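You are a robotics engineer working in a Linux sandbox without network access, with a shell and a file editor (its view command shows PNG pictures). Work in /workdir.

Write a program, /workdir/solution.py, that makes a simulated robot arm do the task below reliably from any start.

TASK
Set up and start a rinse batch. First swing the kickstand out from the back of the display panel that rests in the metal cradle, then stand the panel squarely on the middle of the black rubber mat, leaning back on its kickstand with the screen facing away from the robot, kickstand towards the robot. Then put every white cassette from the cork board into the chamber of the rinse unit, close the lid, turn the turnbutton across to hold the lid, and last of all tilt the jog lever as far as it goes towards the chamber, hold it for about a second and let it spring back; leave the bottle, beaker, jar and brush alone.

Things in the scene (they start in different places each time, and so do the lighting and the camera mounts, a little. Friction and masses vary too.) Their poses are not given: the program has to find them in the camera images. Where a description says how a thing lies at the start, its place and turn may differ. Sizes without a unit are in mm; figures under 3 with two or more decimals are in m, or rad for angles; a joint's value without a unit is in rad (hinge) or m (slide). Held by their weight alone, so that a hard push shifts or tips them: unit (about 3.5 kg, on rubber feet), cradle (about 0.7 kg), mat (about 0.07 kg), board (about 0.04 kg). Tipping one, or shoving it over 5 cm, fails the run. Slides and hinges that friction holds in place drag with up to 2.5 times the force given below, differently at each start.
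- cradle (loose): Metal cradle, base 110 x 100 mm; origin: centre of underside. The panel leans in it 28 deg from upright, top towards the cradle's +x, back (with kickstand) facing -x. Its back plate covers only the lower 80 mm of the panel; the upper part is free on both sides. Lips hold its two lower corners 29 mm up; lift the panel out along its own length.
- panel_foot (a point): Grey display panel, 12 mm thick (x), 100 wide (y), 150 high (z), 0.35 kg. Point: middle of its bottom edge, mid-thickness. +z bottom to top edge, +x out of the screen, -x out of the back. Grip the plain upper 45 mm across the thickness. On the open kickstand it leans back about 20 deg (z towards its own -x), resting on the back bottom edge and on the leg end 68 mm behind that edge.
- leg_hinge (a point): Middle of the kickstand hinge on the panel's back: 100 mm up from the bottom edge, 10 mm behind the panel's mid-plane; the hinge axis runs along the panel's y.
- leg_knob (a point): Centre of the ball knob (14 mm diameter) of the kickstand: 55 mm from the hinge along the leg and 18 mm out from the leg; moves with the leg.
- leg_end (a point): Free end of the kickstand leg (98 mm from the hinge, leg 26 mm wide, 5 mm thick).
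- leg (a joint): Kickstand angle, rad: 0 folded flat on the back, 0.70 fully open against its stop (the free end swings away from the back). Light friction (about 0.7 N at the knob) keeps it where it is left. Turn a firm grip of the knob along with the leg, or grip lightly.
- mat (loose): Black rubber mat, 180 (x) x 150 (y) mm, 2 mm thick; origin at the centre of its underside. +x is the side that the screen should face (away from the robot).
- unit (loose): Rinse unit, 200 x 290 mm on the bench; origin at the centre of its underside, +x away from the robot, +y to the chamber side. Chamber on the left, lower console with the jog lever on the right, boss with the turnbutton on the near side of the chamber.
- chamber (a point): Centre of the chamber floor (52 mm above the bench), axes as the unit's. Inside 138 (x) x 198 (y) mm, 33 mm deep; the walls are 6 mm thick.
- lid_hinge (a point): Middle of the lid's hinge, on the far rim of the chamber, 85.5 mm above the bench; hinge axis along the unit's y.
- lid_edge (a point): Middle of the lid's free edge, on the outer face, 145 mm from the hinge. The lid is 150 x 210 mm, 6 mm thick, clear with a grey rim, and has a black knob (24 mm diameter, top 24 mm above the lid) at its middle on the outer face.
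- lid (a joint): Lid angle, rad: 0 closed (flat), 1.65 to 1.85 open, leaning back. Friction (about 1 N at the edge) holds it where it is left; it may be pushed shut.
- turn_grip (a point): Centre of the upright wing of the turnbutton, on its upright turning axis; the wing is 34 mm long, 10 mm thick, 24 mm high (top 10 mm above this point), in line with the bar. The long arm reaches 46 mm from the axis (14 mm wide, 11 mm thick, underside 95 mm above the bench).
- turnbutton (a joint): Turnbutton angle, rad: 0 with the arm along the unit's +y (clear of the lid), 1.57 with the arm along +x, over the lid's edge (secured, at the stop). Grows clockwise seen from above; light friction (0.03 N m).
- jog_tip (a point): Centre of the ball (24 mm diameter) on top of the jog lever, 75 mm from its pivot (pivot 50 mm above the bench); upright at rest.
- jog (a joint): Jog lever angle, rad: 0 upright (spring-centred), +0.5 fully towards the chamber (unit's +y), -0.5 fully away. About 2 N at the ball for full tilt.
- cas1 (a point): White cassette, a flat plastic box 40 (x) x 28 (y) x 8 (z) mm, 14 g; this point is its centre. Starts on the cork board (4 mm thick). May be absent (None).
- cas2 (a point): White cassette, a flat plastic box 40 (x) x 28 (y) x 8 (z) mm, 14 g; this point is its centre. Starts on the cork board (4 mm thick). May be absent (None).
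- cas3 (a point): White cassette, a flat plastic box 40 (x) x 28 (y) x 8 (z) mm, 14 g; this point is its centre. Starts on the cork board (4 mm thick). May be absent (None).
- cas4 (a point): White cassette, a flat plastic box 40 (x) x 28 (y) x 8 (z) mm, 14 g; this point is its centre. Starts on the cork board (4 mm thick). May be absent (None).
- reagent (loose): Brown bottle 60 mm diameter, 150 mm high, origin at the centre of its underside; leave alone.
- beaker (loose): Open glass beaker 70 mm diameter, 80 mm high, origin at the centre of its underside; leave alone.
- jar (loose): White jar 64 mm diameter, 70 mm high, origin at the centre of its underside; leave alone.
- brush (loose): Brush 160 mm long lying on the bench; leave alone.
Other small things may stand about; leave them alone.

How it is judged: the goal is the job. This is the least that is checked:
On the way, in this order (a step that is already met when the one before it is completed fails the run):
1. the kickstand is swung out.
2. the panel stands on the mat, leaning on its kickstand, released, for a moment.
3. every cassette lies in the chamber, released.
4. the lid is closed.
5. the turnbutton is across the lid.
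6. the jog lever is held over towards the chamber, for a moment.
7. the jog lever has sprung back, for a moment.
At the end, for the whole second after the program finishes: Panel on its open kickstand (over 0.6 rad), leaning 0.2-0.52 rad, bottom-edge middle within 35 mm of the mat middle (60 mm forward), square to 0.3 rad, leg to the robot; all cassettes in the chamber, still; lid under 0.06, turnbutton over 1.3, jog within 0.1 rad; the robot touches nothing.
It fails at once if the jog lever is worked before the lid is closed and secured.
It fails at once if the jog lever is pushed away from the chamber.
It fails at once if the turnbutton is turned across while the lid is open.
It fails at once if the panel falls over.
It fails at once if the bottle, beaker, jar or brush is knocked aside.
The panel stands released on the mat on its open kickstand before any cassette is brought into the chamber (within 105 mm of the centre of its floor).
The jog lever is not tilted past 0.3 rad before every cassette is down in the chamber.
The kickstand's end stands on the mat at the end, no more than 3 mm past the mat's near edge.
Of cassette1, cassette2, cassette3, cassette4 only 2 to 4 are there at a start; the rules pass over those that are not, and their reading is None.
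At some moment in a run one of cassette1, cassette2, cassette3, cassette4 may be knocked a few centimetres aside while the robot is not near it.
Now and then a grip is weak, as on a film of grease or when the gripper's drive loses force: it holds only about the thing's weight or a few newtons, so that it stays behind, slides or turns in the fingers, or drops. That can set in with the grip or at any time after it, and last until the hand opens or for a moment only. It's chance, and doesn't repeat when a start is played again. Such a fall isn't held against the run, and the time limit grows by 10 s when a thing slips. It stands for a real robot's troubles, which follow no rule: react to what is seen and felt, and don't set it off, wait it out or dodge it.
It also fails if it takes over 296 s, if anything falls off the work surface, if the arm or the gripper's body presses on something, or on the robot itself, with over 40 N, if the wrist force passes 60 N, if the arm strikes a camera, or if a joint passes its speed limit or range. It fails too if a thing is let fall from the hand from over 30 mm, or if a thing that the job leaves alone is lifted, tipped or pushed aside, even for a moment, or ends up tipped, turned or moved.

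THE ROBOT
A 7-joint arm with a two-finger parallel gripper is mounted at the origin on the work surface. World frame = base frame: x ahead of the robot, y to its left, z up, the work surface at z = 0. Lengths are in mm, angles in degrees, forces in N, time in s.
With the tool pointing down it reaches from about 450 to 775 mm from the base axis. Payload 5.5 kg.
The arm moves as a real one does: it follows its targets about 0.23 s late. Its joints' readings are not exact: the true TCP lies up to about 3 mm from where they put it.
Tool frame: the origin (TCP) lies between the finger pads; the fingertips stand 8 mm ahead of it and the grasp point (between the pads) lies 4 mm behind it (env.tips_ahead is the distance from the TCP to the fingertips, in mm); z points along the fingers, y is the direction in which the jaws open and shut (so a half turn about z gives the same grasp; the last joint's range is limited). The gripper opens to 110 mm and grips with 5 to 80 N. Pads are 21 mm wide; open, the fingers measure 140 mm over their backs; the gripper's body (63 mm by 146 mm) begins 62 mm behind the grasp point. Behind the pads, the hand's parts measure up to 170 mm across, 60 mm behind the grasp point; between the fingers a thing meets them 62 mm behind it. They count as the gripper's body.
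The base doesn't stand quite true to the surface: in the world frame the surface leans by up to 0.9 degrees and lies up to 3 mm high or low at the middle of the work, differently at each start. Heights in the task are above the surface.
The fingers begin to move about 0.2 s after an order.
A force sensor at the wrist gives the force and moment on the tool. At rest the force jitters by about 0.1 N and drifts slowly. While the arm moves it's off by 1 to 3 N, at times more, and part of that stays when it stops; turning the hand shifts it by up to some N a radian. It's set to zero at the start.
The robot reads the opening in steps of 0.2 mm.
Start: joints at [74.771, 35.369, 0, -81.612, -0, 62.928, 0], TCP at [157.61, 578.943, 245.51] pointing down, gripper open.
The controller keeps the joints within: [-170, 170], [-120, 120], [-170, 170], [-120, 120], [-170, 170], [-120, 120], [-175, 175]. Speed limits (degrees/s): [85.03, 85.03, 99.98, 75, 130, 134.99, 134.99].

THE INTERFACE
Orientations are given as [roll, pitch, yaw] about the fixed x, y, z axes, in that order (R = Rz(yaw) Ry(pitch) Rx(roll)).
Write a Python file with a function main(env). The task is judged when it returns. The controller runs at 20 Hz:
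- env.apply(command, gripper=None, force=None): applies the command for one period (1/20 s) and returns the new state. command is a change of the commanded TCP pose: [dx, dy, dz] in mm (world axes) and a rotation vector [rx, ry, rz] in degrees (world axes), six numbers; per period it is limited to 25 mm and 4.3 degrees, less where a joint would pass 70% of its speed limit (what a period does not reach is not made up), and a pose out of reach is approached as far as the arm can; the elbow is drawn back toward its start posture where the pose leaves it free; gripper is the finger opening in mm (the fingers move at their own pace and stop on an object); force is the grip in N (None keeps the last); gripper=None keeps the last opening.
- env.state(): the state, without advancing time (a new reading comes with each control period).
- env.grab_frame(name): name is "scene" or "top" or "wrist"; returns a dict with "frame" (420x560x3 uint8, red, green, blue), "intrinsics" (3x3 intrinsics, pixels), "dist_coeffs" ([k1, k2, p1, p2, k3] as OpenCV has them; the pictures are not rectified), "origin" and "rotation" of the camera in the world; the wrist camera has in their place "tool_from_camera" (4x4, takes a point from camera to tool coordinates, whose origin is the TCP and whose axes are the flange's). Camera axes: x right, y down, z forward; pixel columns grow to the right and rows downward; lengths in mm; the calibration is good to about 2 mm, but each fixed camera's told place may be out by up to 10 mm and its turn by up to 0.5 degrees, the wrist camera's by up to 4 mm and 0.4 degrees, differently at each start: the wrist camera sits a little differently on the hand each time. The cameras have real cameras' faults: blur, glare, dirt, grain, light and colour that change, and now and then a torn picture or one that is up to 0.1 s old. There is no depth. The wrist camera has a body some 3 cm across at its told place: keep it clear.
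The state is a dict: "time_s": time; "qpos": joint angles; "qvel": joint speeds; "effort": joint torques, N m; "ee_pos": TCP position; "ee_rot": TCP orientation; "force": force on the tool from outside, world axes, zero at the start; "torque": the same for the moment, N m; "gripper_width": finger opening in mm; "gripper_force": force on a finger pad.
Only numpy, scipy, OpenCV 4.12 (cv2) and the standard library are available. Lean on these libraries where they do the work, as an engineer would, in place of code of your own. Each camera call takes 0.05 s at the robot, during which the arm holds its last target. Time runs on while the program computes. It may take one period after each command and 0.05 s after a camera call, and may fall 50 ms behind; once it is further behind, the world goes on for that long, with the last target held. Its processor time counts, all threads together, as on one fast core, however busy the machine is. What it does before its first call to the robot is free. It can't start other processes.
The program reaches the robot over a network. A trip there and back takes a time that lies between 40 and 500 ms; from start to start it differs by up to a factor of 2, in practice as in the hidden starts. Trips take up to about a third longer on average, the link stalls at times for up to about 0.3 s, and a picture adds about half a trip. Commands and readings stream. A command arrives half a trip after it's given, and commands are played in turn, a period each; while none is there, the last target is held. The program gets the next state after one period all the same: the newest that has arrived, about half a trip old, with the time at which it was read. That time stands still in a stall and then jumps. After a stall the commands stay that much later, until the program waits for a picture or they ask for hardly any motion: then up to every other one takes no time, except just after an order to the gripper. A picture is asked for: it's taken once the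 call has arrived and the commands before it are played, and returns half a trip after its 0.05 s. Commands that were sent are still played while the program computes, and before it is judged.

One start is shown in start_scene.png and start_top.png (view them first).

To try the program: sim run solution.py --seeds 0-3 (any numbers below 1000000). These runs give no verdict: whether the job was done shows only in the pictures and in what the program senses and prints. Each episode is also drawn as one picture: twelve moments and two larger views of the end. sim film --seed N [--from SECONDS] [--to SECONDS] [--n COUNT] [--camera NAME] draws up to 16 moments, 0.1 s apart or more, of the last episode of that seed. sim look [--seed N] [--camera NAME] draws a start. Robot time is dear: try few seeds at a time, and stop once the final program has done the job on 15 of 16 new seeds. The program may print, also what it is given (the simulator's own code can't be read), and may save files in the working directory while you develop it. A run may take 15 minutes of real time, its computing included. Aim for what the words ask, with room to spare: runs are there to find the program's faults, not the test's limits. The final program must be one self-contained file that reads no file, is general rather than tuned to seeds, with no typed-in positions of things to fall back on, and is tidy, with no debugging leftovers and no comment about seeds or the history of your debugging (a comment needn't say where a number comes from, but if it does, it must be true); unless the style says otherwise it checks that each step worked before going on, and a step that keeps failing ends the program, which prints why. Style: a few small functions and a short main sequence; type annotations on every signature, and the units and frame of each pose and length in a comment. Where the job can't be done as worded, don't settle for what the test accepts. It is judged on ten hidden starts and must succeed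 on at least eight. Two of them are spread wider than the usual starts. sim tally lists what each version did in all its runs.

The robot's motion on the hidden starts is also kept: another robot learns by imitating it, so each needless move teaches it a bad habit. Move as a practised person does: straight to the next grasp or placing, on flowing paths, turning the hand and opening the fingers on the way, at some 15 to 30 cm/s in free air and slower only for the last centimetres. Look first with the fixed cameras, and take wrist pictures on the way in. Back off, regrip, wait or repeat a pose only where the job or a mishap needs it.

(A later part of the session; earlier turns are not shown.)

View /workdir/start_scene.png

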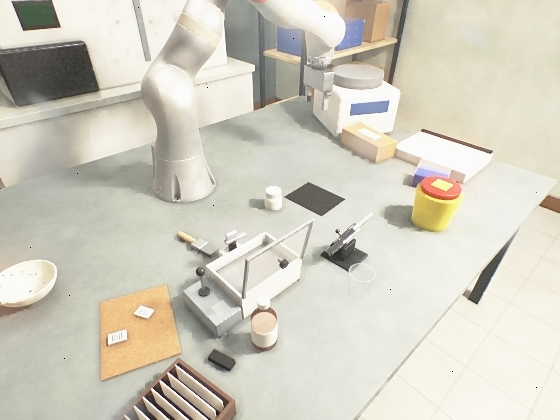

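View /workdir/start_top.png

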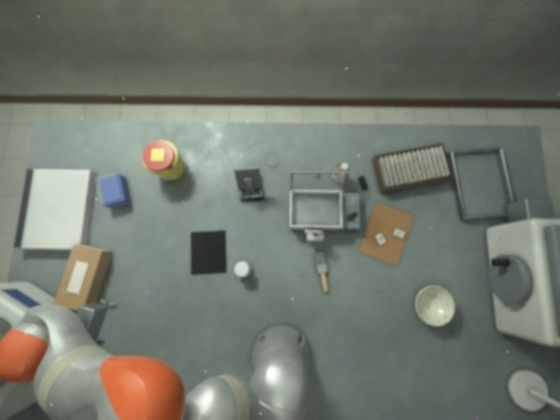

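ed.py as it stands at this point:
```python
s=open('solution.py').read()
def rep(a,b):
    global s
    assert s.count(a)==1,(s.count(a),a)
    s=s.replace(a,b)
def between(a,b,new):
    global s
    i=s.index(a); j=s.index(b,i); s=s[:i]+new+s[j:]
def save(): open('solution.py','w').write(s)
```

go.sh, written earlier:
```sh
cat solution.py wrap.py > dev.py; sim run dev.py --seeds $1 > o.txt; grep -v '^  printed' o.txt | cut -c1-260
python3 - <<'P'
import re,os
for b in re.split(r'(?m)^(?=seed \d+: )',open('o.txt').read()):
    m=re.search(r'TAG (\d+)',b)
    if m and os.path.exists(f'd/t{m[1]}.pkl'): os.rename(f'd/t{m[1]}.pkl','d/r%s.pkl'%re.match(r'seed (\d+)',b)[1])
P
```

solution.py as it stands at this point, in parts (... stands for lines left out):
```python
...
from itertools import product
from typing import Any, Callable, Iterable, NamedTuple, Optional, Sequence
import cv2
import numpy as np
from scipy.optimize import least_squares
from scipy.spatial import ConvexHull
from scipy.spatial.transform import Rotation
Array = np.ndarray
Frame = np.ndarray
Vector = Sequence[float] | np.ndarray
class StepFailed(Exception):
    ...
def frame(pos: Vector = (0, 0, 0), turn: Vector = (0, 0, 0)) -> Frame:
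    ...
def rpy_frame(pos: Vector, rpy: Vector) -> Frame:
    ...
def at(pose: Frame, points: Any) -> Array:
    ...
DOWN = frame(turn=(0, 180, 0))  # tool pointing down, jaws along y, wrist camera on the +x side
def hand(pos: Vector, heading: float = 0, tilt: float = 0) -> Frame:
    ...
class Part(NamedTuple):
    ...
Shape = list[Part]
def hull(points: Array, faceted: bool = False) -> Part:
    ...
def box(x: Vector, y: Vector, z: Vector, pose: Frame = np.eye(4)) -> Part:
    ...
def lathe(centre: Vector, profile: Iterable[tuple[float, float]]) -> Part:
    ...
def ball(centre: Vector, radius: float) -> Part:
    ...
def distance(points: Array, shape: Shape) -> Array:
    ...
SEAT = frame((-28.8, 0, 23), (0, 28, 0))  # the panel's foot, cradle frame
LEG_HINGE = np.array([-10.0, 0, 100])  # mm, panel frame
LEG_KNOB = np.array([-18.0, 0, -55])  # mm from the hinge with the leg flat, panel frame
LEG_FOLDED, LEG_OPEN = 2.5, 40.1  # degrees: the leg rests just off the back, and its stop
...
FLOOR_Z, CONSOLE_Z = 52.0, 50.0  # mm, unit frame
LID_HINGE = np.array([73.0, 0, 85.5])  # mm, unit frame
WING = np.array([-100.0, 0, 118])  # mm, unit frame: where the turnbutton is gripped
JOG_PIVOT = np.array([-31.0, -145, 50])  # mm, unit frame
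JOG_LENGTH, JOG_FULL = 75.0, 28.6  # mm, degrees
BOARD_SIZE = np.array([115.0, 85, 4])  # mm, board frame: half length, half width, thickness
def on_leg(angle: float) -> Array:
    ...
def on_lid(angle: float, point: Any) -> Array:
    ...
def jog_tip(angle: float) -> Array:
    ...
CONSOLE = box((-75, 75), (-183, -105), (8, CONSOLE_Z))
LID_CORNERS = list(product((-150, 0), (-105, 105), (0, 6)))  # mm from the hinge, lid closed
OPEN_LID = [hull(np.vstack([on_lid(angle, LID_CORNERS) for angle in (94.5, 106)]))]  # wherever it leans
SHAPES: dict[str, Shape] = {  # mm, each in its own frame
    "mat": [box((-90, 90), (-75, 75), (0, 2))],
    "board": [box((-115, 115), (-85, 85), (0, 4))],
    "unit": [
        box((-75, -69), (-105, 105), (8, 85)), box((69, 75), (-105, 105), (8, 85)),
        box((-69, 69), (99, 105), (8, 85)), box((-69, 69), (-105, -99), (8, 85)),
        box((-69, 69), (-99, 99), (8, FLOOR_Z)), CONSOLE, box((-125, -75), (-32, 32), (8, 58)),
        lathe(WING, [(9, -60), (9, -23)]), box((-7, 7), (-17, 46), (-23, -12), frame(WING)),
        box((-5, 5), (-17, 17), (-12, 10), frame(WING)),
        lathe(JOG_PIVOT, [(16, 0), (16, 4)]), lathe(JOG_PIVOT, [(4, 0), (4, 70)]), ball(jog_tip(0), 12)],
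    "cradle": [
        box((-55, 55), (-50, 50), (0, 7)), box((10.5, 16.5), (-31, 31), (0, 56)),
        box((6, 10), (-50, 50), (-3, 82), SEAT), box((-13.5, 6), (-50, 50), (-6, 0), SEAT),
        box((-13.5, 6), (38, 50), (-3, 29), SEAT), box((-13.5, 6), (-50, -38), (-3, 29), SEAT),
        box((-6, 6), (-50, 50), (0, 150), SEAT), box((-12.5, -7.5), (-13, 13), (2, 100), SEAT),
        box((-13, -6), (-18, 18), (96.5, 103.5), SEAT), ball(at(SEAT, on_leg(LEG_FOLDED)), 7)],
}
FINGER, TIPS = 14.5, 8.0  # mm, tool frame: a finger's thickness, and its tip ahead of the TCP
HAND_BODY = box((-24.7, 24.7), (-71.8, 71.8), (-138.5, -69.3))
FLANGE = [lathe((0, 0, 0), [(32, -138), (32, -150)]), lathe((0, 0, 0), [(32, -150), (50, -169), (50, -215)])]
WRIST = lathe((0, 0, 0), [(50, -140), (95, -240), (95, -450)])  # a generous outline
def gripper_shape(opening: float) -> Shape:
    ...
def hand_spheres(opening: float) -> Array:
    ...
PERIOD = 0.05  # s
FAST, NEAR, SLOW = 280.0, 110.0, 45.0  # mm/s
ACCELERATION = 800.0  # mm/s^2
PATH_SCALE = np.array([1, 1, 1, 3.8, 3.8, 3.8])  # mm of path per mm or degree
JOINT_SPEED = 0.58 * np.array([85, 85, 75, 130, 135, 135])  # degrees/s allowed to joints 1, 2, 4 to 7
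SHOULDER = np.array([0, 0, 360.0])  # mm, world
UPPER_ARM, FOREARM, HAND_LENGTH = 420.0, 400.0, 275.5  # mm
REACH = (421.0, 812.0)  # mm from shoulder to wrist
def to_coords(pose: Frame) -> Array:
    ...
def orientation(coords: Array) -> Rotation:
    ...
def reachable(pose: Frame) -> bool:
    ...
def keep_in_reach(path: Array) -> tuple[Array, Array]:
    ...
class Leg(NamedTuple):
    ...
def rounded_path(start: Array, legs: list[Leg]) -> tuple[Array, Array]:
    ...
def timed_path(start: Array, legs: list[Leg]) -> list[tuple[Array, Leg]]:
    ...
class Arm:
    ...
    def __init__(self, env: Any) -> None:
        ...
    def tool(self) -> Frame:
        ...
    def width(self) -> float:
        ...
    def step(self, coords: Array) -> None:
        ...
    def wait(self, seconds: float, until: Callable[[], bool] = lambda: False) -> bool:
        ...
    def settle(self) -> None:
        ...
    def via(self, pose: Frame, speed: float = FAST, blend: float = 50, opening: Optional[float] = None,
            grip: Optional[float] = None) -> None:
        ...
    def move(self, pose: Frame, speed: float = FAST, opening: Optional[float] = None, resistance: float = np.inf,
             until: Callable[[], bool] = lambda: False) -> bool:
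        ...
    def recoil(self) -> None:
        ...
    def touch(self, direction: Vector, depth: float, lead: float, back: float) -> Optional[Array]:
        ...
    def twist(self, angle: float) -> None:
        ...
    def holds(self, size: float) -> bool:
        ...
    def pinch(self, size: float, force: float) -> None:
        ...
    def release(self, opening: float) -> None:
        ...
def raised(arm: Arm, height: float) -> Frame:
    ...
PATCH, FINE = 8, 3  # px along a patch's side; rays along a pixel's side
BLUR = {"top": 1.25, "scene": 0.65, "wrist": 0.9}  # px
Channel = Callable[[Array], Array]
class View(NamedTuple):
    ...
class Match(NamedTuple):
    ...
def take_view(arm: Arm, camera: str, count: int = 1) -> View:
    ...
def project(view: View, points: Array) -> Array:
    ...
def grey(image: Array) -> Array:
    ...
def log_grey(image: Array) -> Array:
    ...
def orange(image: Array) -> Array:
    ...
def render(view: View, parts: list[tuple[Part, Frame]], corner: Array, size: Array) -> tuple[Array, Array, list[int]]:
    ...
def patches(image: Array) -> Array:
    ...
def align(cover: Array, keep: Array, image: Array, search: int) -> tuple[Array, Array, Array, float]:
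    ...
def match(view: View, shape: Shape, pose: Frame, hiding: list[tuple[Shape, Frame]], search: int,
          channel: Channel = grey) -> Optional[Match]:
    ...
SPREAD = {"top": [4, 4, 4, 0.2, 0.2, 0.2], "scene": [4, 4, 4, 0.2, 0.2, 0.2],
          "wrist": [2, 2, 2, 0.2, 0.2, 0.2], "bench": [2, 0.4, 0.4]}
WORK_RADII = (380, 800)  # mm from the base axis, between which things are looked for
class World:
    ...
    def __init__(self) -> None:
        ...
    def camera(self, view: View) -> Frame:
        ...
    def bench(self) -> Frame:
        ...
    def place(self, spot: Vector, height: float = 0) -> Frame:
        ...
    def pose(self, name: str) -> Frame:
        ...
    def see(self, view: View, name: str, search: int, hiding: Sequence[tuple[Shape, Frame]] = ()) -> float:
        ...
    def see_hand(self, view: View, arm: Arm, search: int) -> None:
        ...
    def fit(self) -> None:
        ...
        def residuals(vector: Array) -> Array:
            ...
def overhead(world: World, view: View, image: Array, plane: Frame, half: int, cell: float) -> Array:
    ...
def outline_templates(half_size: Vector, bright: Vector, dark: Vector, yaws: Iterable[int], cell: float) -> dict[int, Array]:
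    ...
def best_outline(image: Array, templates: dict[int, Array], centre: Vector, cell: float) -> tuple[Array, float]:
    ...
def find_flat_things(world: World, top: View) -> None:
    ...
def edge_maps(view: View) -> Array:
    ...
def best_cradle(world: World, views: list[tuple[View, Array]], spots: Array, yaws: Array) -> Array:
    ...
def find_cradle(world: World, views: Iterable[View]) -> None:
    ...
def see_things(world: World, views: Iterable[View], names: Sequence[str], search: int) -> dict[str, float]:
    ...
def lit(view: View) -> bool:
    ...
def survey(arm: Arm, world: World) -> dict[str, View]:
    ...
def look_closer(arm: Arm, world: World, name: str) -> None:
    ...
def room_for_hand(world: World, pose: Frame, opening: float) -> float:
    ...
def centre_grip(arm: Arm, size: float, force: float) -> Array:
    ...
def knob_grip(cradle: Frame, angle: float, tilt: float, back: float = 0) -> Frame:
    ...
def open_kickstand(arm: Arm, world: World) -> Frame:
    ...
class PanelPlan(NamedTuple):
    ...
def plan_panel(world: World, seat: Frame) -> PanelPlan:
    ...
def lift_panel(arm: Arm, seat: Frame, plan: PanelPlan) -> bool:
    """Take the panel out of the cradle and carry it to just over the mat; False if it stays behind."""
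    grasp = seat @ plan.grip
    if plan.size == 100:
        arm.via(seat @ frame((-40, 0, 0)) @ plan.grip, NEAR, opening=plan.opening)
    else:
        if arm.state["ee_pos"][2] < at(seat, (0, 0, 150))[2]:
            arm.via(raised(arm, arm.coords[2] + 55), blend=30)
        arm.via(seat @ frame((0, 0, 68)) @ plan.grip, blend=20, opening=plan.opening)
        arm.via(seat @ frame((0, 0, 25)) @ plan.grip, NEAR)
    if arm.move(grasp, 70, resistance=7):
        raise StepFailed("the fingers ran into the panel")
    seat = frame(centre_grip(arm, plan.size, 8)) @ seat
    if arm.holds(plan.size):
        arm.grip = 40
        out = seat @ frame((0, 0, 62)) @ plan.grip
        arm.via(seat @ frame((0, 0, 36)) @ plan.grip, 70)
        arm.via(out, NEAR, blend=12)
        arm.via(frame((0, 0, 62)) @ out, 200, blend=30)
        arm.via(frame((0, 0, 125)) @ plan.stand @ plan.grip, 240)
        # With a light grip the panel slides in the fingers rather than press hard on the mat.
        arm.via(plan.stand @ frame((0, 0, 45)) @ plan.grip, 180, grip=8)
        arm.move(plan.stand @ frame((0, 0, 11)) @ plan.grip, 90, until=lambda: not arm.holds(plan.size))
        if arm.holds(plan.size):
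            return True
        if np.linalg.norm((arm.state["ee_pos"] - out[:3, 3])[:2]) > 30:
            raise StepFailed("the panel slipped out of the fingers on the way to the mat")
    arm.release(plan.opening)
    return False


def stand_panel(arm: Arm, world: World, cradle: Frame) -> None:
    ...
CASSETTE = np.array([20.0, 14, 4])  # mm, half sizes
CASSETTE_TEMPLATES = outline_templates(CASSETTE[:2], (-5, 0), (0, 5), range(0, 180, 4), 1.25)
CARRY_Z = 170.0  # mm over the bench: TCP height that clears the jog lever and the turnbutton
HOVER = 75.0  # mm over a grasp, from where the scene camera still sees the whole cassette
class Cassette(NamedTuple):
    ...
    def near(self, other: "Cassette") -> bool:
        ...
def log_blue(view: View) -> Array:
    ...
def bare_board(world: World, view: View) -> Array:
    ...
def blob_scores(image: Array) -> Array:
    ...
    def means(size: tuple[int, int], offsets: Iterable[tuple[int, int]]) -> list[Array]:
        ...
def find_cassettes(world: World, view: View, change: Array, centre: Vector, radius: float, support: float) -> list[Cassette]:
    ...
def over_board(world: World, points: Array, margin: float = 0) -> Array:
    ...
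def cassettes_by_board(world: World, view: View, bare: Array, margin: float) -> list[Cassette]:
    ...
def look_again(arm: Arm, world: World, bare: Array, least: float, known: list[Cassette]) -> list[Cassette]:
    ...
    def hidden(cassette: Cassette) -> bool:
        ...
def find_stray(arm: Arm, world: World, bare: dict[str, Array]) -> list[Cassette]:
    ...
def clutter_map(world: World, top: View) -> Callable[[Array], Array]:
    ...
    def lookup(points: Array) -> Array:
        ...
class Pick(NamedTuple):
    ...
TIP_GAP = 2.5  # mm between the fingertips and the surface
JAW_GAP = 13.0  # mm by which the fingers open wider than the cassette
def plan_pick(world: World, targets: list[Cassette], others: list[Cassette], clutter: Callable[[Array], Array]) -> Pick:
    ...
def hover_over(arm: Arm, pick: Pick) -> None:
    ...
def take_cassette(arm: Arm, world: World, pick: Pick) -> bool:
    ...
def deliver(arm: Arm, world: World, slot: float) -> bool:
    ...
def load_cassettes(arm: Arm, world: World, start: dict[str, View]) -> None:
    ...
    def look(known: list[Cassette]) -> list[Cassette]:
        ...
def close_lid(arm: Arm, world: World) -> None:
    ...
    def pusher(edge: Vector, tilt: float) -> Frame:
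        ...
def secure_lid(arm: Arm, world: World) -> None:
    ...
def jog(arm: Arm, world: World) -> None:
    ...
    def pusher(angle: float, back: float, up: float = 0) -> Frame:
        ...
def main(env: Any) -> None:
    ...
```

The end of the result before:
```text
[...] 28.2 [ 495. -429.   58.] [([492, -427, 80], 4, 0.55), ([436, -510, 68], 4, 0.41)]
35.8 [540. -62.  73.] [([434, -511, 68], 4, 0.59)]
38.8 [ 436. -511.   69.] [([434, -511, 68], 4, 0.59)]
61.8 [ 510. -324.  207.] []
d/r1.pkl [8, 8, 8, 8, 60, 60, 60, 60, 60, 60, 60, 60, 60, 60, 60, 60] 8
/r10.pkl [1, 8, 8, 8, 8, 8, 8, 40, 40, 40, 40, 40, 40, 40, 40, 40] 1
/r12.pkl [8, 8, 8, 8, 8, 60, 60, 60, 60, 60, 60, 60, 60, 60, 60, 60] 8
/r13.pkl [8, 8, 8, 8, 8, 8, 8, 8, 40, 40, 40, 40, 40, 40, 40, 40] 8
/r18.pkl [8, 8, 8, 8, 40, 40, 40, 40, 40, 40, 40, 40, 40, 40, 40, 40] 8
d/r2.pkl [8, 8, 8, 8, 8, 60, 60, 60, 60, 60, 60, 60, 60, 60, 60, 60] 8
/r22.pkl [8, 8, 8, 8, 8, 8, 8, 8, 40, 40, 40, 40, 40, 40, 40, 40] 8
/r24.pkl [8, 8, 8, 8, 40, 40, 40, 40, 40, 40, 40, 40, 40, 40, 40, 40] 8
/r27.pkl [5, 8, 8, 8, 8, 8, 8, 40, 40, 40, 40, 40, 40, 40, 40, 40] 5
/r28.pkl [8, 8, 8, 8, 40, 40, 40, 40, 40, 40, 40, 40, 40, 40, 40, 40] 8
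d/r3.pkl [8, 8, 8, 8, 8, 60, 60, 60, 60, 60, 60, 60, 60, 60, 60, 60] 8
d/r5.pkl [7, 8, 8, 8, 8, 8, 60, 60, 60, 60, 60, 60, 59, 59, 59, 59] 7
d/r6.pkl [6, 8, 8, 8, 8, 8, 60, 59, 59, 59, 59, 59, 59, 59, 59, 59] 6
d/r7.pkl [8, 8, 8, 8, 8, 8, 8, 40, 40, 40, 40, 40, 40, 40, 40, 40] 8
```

```bash
cd /workdir && cat > e2.py <<'E'
from ed import *
rep('''    """Take the panel out of the cradle and carry it to just over the mat; False if it stays behind."""
    grasp = seat @ plan.grip
    if plan.size == 100:
''','''    """Take the panel out of the cradle and carry it to just over the mat; False if it stays behind."""
    def slipping() -> bool:
        """Whether the panel is gone, or the grip feels weak while the lips still guide the panel."""
        in_lips = np.linalg.norm(arm.coords[:3] - at(seat, plan.grip[:3, 3])) < 30
        return not arm.holds(plan.size) or (in_lips and arm.state["gripper_force"] < 5)

    if plan.size == 100:
''')
rep("if arm.move(grasp, 70, resistance=7):","if arm.move(seat @ plan.grip, 70, resistance=7):")
between('''        arm.move(plan.stand @ frame((0, 0, 11))''','''    arm.release(plan.opening)
    return False''','''        if not arm.move(plan.stand @ frame((0, 0, 11)) @ plan.grip, 90, until=slipping):
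            return True
        if np.linalg.norm((arm.state["ee_pos"] - out[:3, 3])[:2]) > 40:
            raise StepFailed("the panel slipped out of the fingers on the way to the mat")
        if arm.holds(plan.size):
            arm.grip = 8
            arm.move(seat @ plan.grip, SLOW, resistance=6)
''')
save()
E
python3 e2.py; sed -n '/^def lift_panel/,/^def stand_panel/p' solution.py; sed -i "s/def _t(s,d/def _t(s,d/" wrap.py; bash go.sh 10,27,40,41,42
```

```text
def lift_panel(arm: Arm, seat: Frame, plan: PanelPlan) -> bool:
    """Take the panel out of the cradle and carry it to just over the mat; False if it stays behind."""
    def slipping() -> bool:
        """Whether the panel is gone, or the grip feels weak while the lips still guide the panel."""
        in_lips = np.linalg.norm(arm.coords[:3] - at(seat, plan.grip[:3, 3])) < 30
        return not arm.holds(plan.size) or (in_lips and arm.state["gripper_force"] < 5)

    if plan.size == 100:
        arm.via(seat @ frame((-40, 0, 0)) @ plan.grip, NEAR, opening=plan.opening)
    else:
        if arm.state["ee_pos"][2] < at(seat, (0, 0, 150))[2]:
            arm.via(raised(arm, arm.coords[2] + 55), blend=30)
        arm.via(seat @ frame((0, 0, 68)) @ plan.grip, blend=20, opening=plan.opening)
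        arm.via(seat @ frame((0, 0, 25)) @ plan.grip, NEAR)
    if arm.move(seat @ plan.grip, 70, resistance=7):
        raise StepFailed("the fingers ran into the panel")
    seat = frame(centre_grip(arm, plan.size, 8)) @ seat
    if arm.holds(plan.size):
        arm.grip = 40
        out = seat @ frame((0, 0, 62)) @ plan.grip
        arm.via(seat @ frame((0, 0, 36)) @ plan.grip, 70)
        arm.via(out, NEAR, blend=12)
        arm.via(frame((0, 0, 62)) @ out, 200, blend=30)
        arm.via(frame((0, 0, 125)) @ plan.stand @ plan.grip, 240)
        # With a light grip the panel slides in the fingers rather than press hard on the mat.
        arm.via(plan.stand @ frame((0, 0, 45)) @ plan.grip, 180, grip=8)
        if not arm.move(plan.stand @ frame((0, 0, 11)) @ plan.grip, 90, until=slipping):
            return True
        if np.linalg.norm((arm.state["ee_pos"] - out[:3, 3])[:2]) > 40:
            raise StepFailed("the panel slipped out of the fingers on the way to the mat")
        if arm.holds(plan.size):
            arm.grip = 8
            arm.move(seat @ plan.grip, SLOW, resistance=6)
    arm.release(plan.opening)
    return False


def stand_panel(arm: Arm, world: World, cradle: Frame) -> None:
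seed 10: ran (83.5 s, 2.52 s of it while the program computed)
  peaks (forces smoothed over 0.04 s; joint_speed as a share of its limit): {'wrist_N': 27.74, 'joint_speed': 0.58}
    survey 0.0-0.0 {'bench': [0.5, 0.7, 0.2], 'mat': [453.3, 302.8, 4.7], 'unit': [553.4, -5.7, -5.0], 'cradle': [661.9, 211.0, 13.3]}
    look_closer 5.2-6.0 {'bench': [-0.1, 0.8, 0.1], 'mat': [455.1, 302.7, 4.7], 'unit': [555.7, -5.2, -4.9], 'cradle': [663.9, 210.8, 13.6]}
    centre_grip 8.0-8.8 (array([0., 0., 0.]), 13.216000000000001)
    open_kickstand 0.0-11.1 
    plan_panel 11.1-11.1 (100, array([689.9, 215.3, 129.9,  -2.5,  13.7,  13.7]), array([448.5, 300.5, 122.1,   3. , -27.8,   4.5]))
    centre_grip 12.9-13.6 (array([0., 0., 0.]), 99.904)
    lift_panel 11.1-18.0 True
    stand_panel 11.1-19.9 
    look_closer 25.1-25.7 {'bench': [0.6, 0.4, 0.2], 'mat': [454.7, 301.5, 4.9], 'unit': [556.2, -8.4, -4.8], 'cradle': [664.1, 210.5, 13.7]}
      touch 27.6-30.5 3.5
    take_cassette 25.7-31.3 (True, array([ 388.4, -339.4,   40. ]), 0.5, np.float64(28.0), 27.8, np.float64(1.5))
    deliver 31.3-34.9 True
    take_cassette 38.5-40.4 (True, array([ 422.9, -408.7,  176. ]), 0.58, np.float64(28.0), 27.8, np.float64(0.0))
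    deliver 40.4-44.2 True
    take_cassette 47.6-49.6 (True, array([ 499. , -334.2,  132. ]), 0.54, np.float64(28.0), 27.8, np.float64(0.0))
    deliver 49.6-53.7 True
      touch 57.9-60.9 5.9
    take_cassette 56.6-61.5 (True, array([ 596.8, -414.9,  112. ]), 0.28, np.float64(28.0), 27.6, np.float64(-0.9))
    deliver 61.5-64.7 True
      touch 68.7-70.3 3.4
    close_lid 64.7-70.3 {'bench': [1.1, 0.3, 0.3], 'mat': [454.8, 301.2, 4.9], 'unit': [556.3, -8.8, -4.8], 'cradle': [663.9, 210.3, 13.8]}
    secure_lid 70.3-75.1 
      touch 77.4-78.9 3.9
    jog 75.1-81.9 
    The rinse batch is started.
    TAG 391880 wrist 104.0
    peaks {'open_kickstand': 5, 'lift_panel': 6, 'stand_panel': 18, 'close_lid': 22, 'secure_lid': 22, 'jog': 14} cas [29, 3, 12, 3, 12, 2, 13, 3]
seed 27: ran (73.63 s, 1.62 s of it while the program computed)
  peaks (forces smoothed over 0.04 s; joint_speed as a share of its limit): {'wrist_N': 23.08, 'joint_speed': 0.57}
    survey 0.0-0.0 {'bench': [1.8, 0.5, -0.2], 'mat': [489.9, 472.2, 1.5], 'unit': [589.2, 11.1, -2.3], 'cradle': [630.0, 228.4, -14.2]}
    look_closer 4.5-5.0 {'bench': [0.0, 0.8, -0.1], 'mat': [491.6, 471.1, 1.4], 'unit': [589.5, 10.5, -2.4], 'cradle': [631.5, 228.5, -15.9]}
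    centre_grip 6.7-7.5 (array([0., 0., 0.]), 13.216000000000001)
    open_kickstand 0.0-10.0 
    plan_panel 10.0-10.0 (12, array([658.7, 218.9, 134. ,  18.3,  23.7,  71.8]), array([475.4, 469. , 126.2,  11.4, -17.7,  92.9]))
    centre_grip 13.0-14.1 (array([0., 0., 0.]), 12.319999999999999)
    lift_panel 10.0-18.1 True
    stand_panel 10.0-20.4 
    look_closer 24.9-25.5 {'bench': [0.8, 0.5, -0.1], 'mat': [491.5, 471.5, 1.4], 'unit': [589.4, 8.7, -2.5], 'cradle': [631.6, 228.1, -16.0]}
      touch 27.3-29.4 4.6
    take_cassette 25.5-30.0 (True, array([ 517.1, -328.8,   48. ]), 0.2, np.float64(28.0), 27.8, np.float64(0.4))
    deliver 30.0-33.5 True
      touch 38.0-41.2 4.5
    take_cassette 36.8-42.0 (True, array([ 557.9, -402.5,   24. ]), 0.22, np.float64(28.0), 27.8, np.float64(0.5))
    deliver 42.0-45.7 True
    take_cassette 49.1-50.7 (True, array([ 403.5, -384.1,  168. ]), 0.22, np.float64(28.0), 27.8, np.float64(0.0))
    deliver 50.7-54.5 True
      touch 58.5-60.2 2.3
    close_lid 54.5-60.2 {'bench': [1.0, 0.5, -0.1], 'mat': [491.4, 471.5, 1.4], 'unit': [589.4, 8.6, -2.5], 'cradle': [631.6, 228.0, -16.0]}
    secure_lid 60.2-65.1 
      touch 67.4-69.0 2.9
    jog 65.1-72.0 
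    The rinse batch is started.
    TAG 339973 wrist 117.0
    peaks {'open_kickstand': 6, 'lift_panel': 18, 'stand_panel': 18, 'close_lid': 23, 'secure_lid': 23, 'jog': 14} cas [15, 3, 20, 4, 11, 3]
seed 40: ran (66.93 s, 1.58 s of it while the program computed)
  peaks (forces smoothed over 0.04 s; joint_speed as a share of its limit): {'wrist_N': 25.89, 'joint_speed': 0.58}
    survey 0.0-0.0 {'bench': [0.2, 0.1, 0.4], 'mat': [550.6, 227.2, -0.6], 'unit': [545.8, 42.4, -6.1], 'cradle': [489.6, 429.9, 24.4]}
    look_closer 3.7-4.3 {'bench': [-1.5, -0.0, 0.8], 'mat': [551.2, 228.7, -0.4], 'unit': [545.6, 42.3, -6.0], 'cradle': [489.7, 432.4, 24.1]}
    centre_grip 6.1-6.9 (array([0., 0., 0.]), 13.216000000000001)
    open_kickstand 0.0-9.0 
    plan_panel 9.0-9.0 (12, array([517.4, 444.1, 129.4,   8. ,  33.8, 109. ]), array([536.9, 228.9, 118.4,  20.1, -16.7,  92.6]))
    centre_grip 12.2-13.2 (array([0., 0., 0.]), 12.544)
    lift_panel 9.0-14.5 False
    centre_grip 15.5-16.5 (array([0., 0., 0.]), 11.872)
    lift_panel 14.5-20.7 True
    stand_panel 9.0-22.7 
    look_closer 27.0-27.6 {'bench': [-0.7, -0.2, 0.7], 'mat': [551.3, 227.6, -0.5], 'unit': [545.5, 40.6, -6.1], 'cradle': [489.8, 432.2, 24.0]}
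      touch 29.4-31.8 2.8
    take_cassette 27.6-32.6 (True, array([ 608.6, -331.2,   12. ]), 0.55, np.float64(28.0), 27.8, np.float64(2.2))
    deliver 32.6-36.4 True
      touch 41.3-43.2 3.1
    take_cassette 40.0-43.8 (True, array([ 474.1, -304.6,  164. ]), 0.56, np.float64(28.0), 27.8, np.float64(1.9))
    deliver 43.8-47.4 True
      touch 51.4-53.5 3.1
    close_lid 47.4-53.5 {'bench': [0.3, -0.3, 0.8], 'mat': [551.5, 227.3, -0.4], 'unit': [545.9, 39.9, -6.0], 'cradle': [489.7, 432.0, 24.0]}
    secure_lid 53.5-58.5 
      touch 60.8-62.3 2.8
    jog 58.5-65.3 
    The rinse batch is started.
    TAG 370010 wrist 86.0
    peaks {'open_kickstand': 7, 'lift_panel': 6, 'stand_panel': 23, 'close_lid': 25, 'secure_lid': 25, 'jog': 15} cas [16, 3, 27, 3]
seed 41: stopped at 12.65 s: the force at the wrist passed 60 N (12.65 s, 0.88 s of it while the program computed)
  peaks (forces smoothed over 0.04 s; joint_speed as a share of its limit): {'wrist_N': 69.65, 'joint_speed': 0.57}
    survey 0.0-0.0 {'bench': [-0.3, -0.9, 0.2], 'mat': [471.7, 146.7, 17.0], 'unit': [595.2, -87.0, 4.5], 'cradle': [540.0, 409.7, 17.7]}
    look_closer 4.0-4.7 {'bench': [-0.2, -0.7, 0.1], 'mat': [474.4, 148.3, 17.1], 'unit': [598.2, -85.1, 4.6], 'cradle': [542.5, 411.4, 17.7]}
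    centre_grip 6.5-7.4 (array([0., 0., 0.]), 13.216000000000001)
    open_kickstand 0.0-9.7 
    plan_panel 9.7-9.7 (12, array([569.9, 421.7, 125.1,  21.3,  33.6,  99.8]), array([459.3, 145.2, 118. ,  33.2,  -6.5, 111.9]))
    TAG 335450 wrist 2.0
    peaks {'open_kickstand': 7} cas []
seed 42: ran (77.9 s, 2.2 s of it while the program computed)
  peaks (forces smoothed over 0.04 s; joint_speed as a share of its limit): {'wrist_N': 22.0, 'joint_speed': 0.58}
    survey 0.0-0.0 {'bench': [3.0, 0.3, 0.2], 'mat': [491.3, 317.0, 18.4], 'unit': [573.0, -104.3, 2.6], 'cradle': [582.1, 179.4, -8.0]}
    look_closer 4.9-5.4 {'bench': [2.1, 0.5, 0.1], 'mat': [491.6, 320.7, 18.4], 'unit': [573.3, -100.8, 2.6], 'cradle': [583.3, 184.0, -8.6]}
    centre_grip 7.2-8.1 (array([0., 0., 0.]), 13.216000000000001)
    open_kickstand 0.0-10.5 
    plan_panel 10.5-10.5 (12, array([611.7, 178.7, 134.1,   4.6,  27.8,  81.6]), array([476.7, 314.7, 124.7,   6.1, -17. , 108.3]))
    centre_grip 13.4-14.4 (array([0., 0., 0.]), 12.544)
    lift_panel 10.5-18.1 True
    stand_panel 10.5-20.2 
    look_closer 24.4-25.1 {'bench': [1.8, 0.6, 0.1], 'mat': [491.9, 320.9, 18.3], 'unit': [572.2, -101.1, 2.5], 'cradle': [583.2, 184.3, -8.4]}
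      touch 27.1-29.6 4.5
    take_cassette 25.1-30.2 (True, array([ 462.7, -381.5,  100. ]), 0.53, np.float64(28.0), 27.8, np.float64(0.5))
    deliver 30.2-33.4 True
    take_cassette 36.3-38.2 (True, array([ 462.2, -484.4,   72. ]), 0.56, np.float64(28.0), 27.8, np.float64(0.0))
    deliver 38.2-41.7 True
    take_cassette 44.6-46.6 (True, array([ 524.7, -447.3,   44. ]), 0.59, np.float64(28.0), 27.8, np.float64(0.0))
    deliver 46.6-49.8 True
    take_cassette 52.8-54.7 (True, array([ 387.7, -366.8,  176. ]), 0.54, np.float64(28.0), 27.8, np.float64(0.0))
    deliver 54.7-58.2 True
      touch 62.1-64.0 3.1
    close_lid 58.2-64.0 {'bench': [2.0, 0.5, 0.2], 'mat': [491.9, 320.9, 18.3], 'unit': [572.1, -101.2, 2.5], 'cradle': [583.1, 184.2, -8.4]}
    secure_lid 64.0-69.0 
      touch 71.3-73.2 3.8
    jog 69.0-76.2 
    The rinse batch is started.
    TAG 352805 wrist 120.0
    peaks {'open_kickstand': 5, 'lift_panel': 24, 'stand_panel': 24, 'close_lid': 23, 'secure_lid': 23, 'jog': 15} cas [16, 3, 10, 4, 9, 4, 6, 3]
seed 10 drawn, picture: /workdir/pics/film_69_10.png
seed 27 drawn, picture: /workdir/pics/film_69_27.png
seed 40 drawn, picture: /workdir/pics/film_69_40.png
seed 41 drawn, picture: /workdir/pics/film_69_41.png
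seed 42 drawn, picture: /workdir/pics/film_69_42.png
5 run
```

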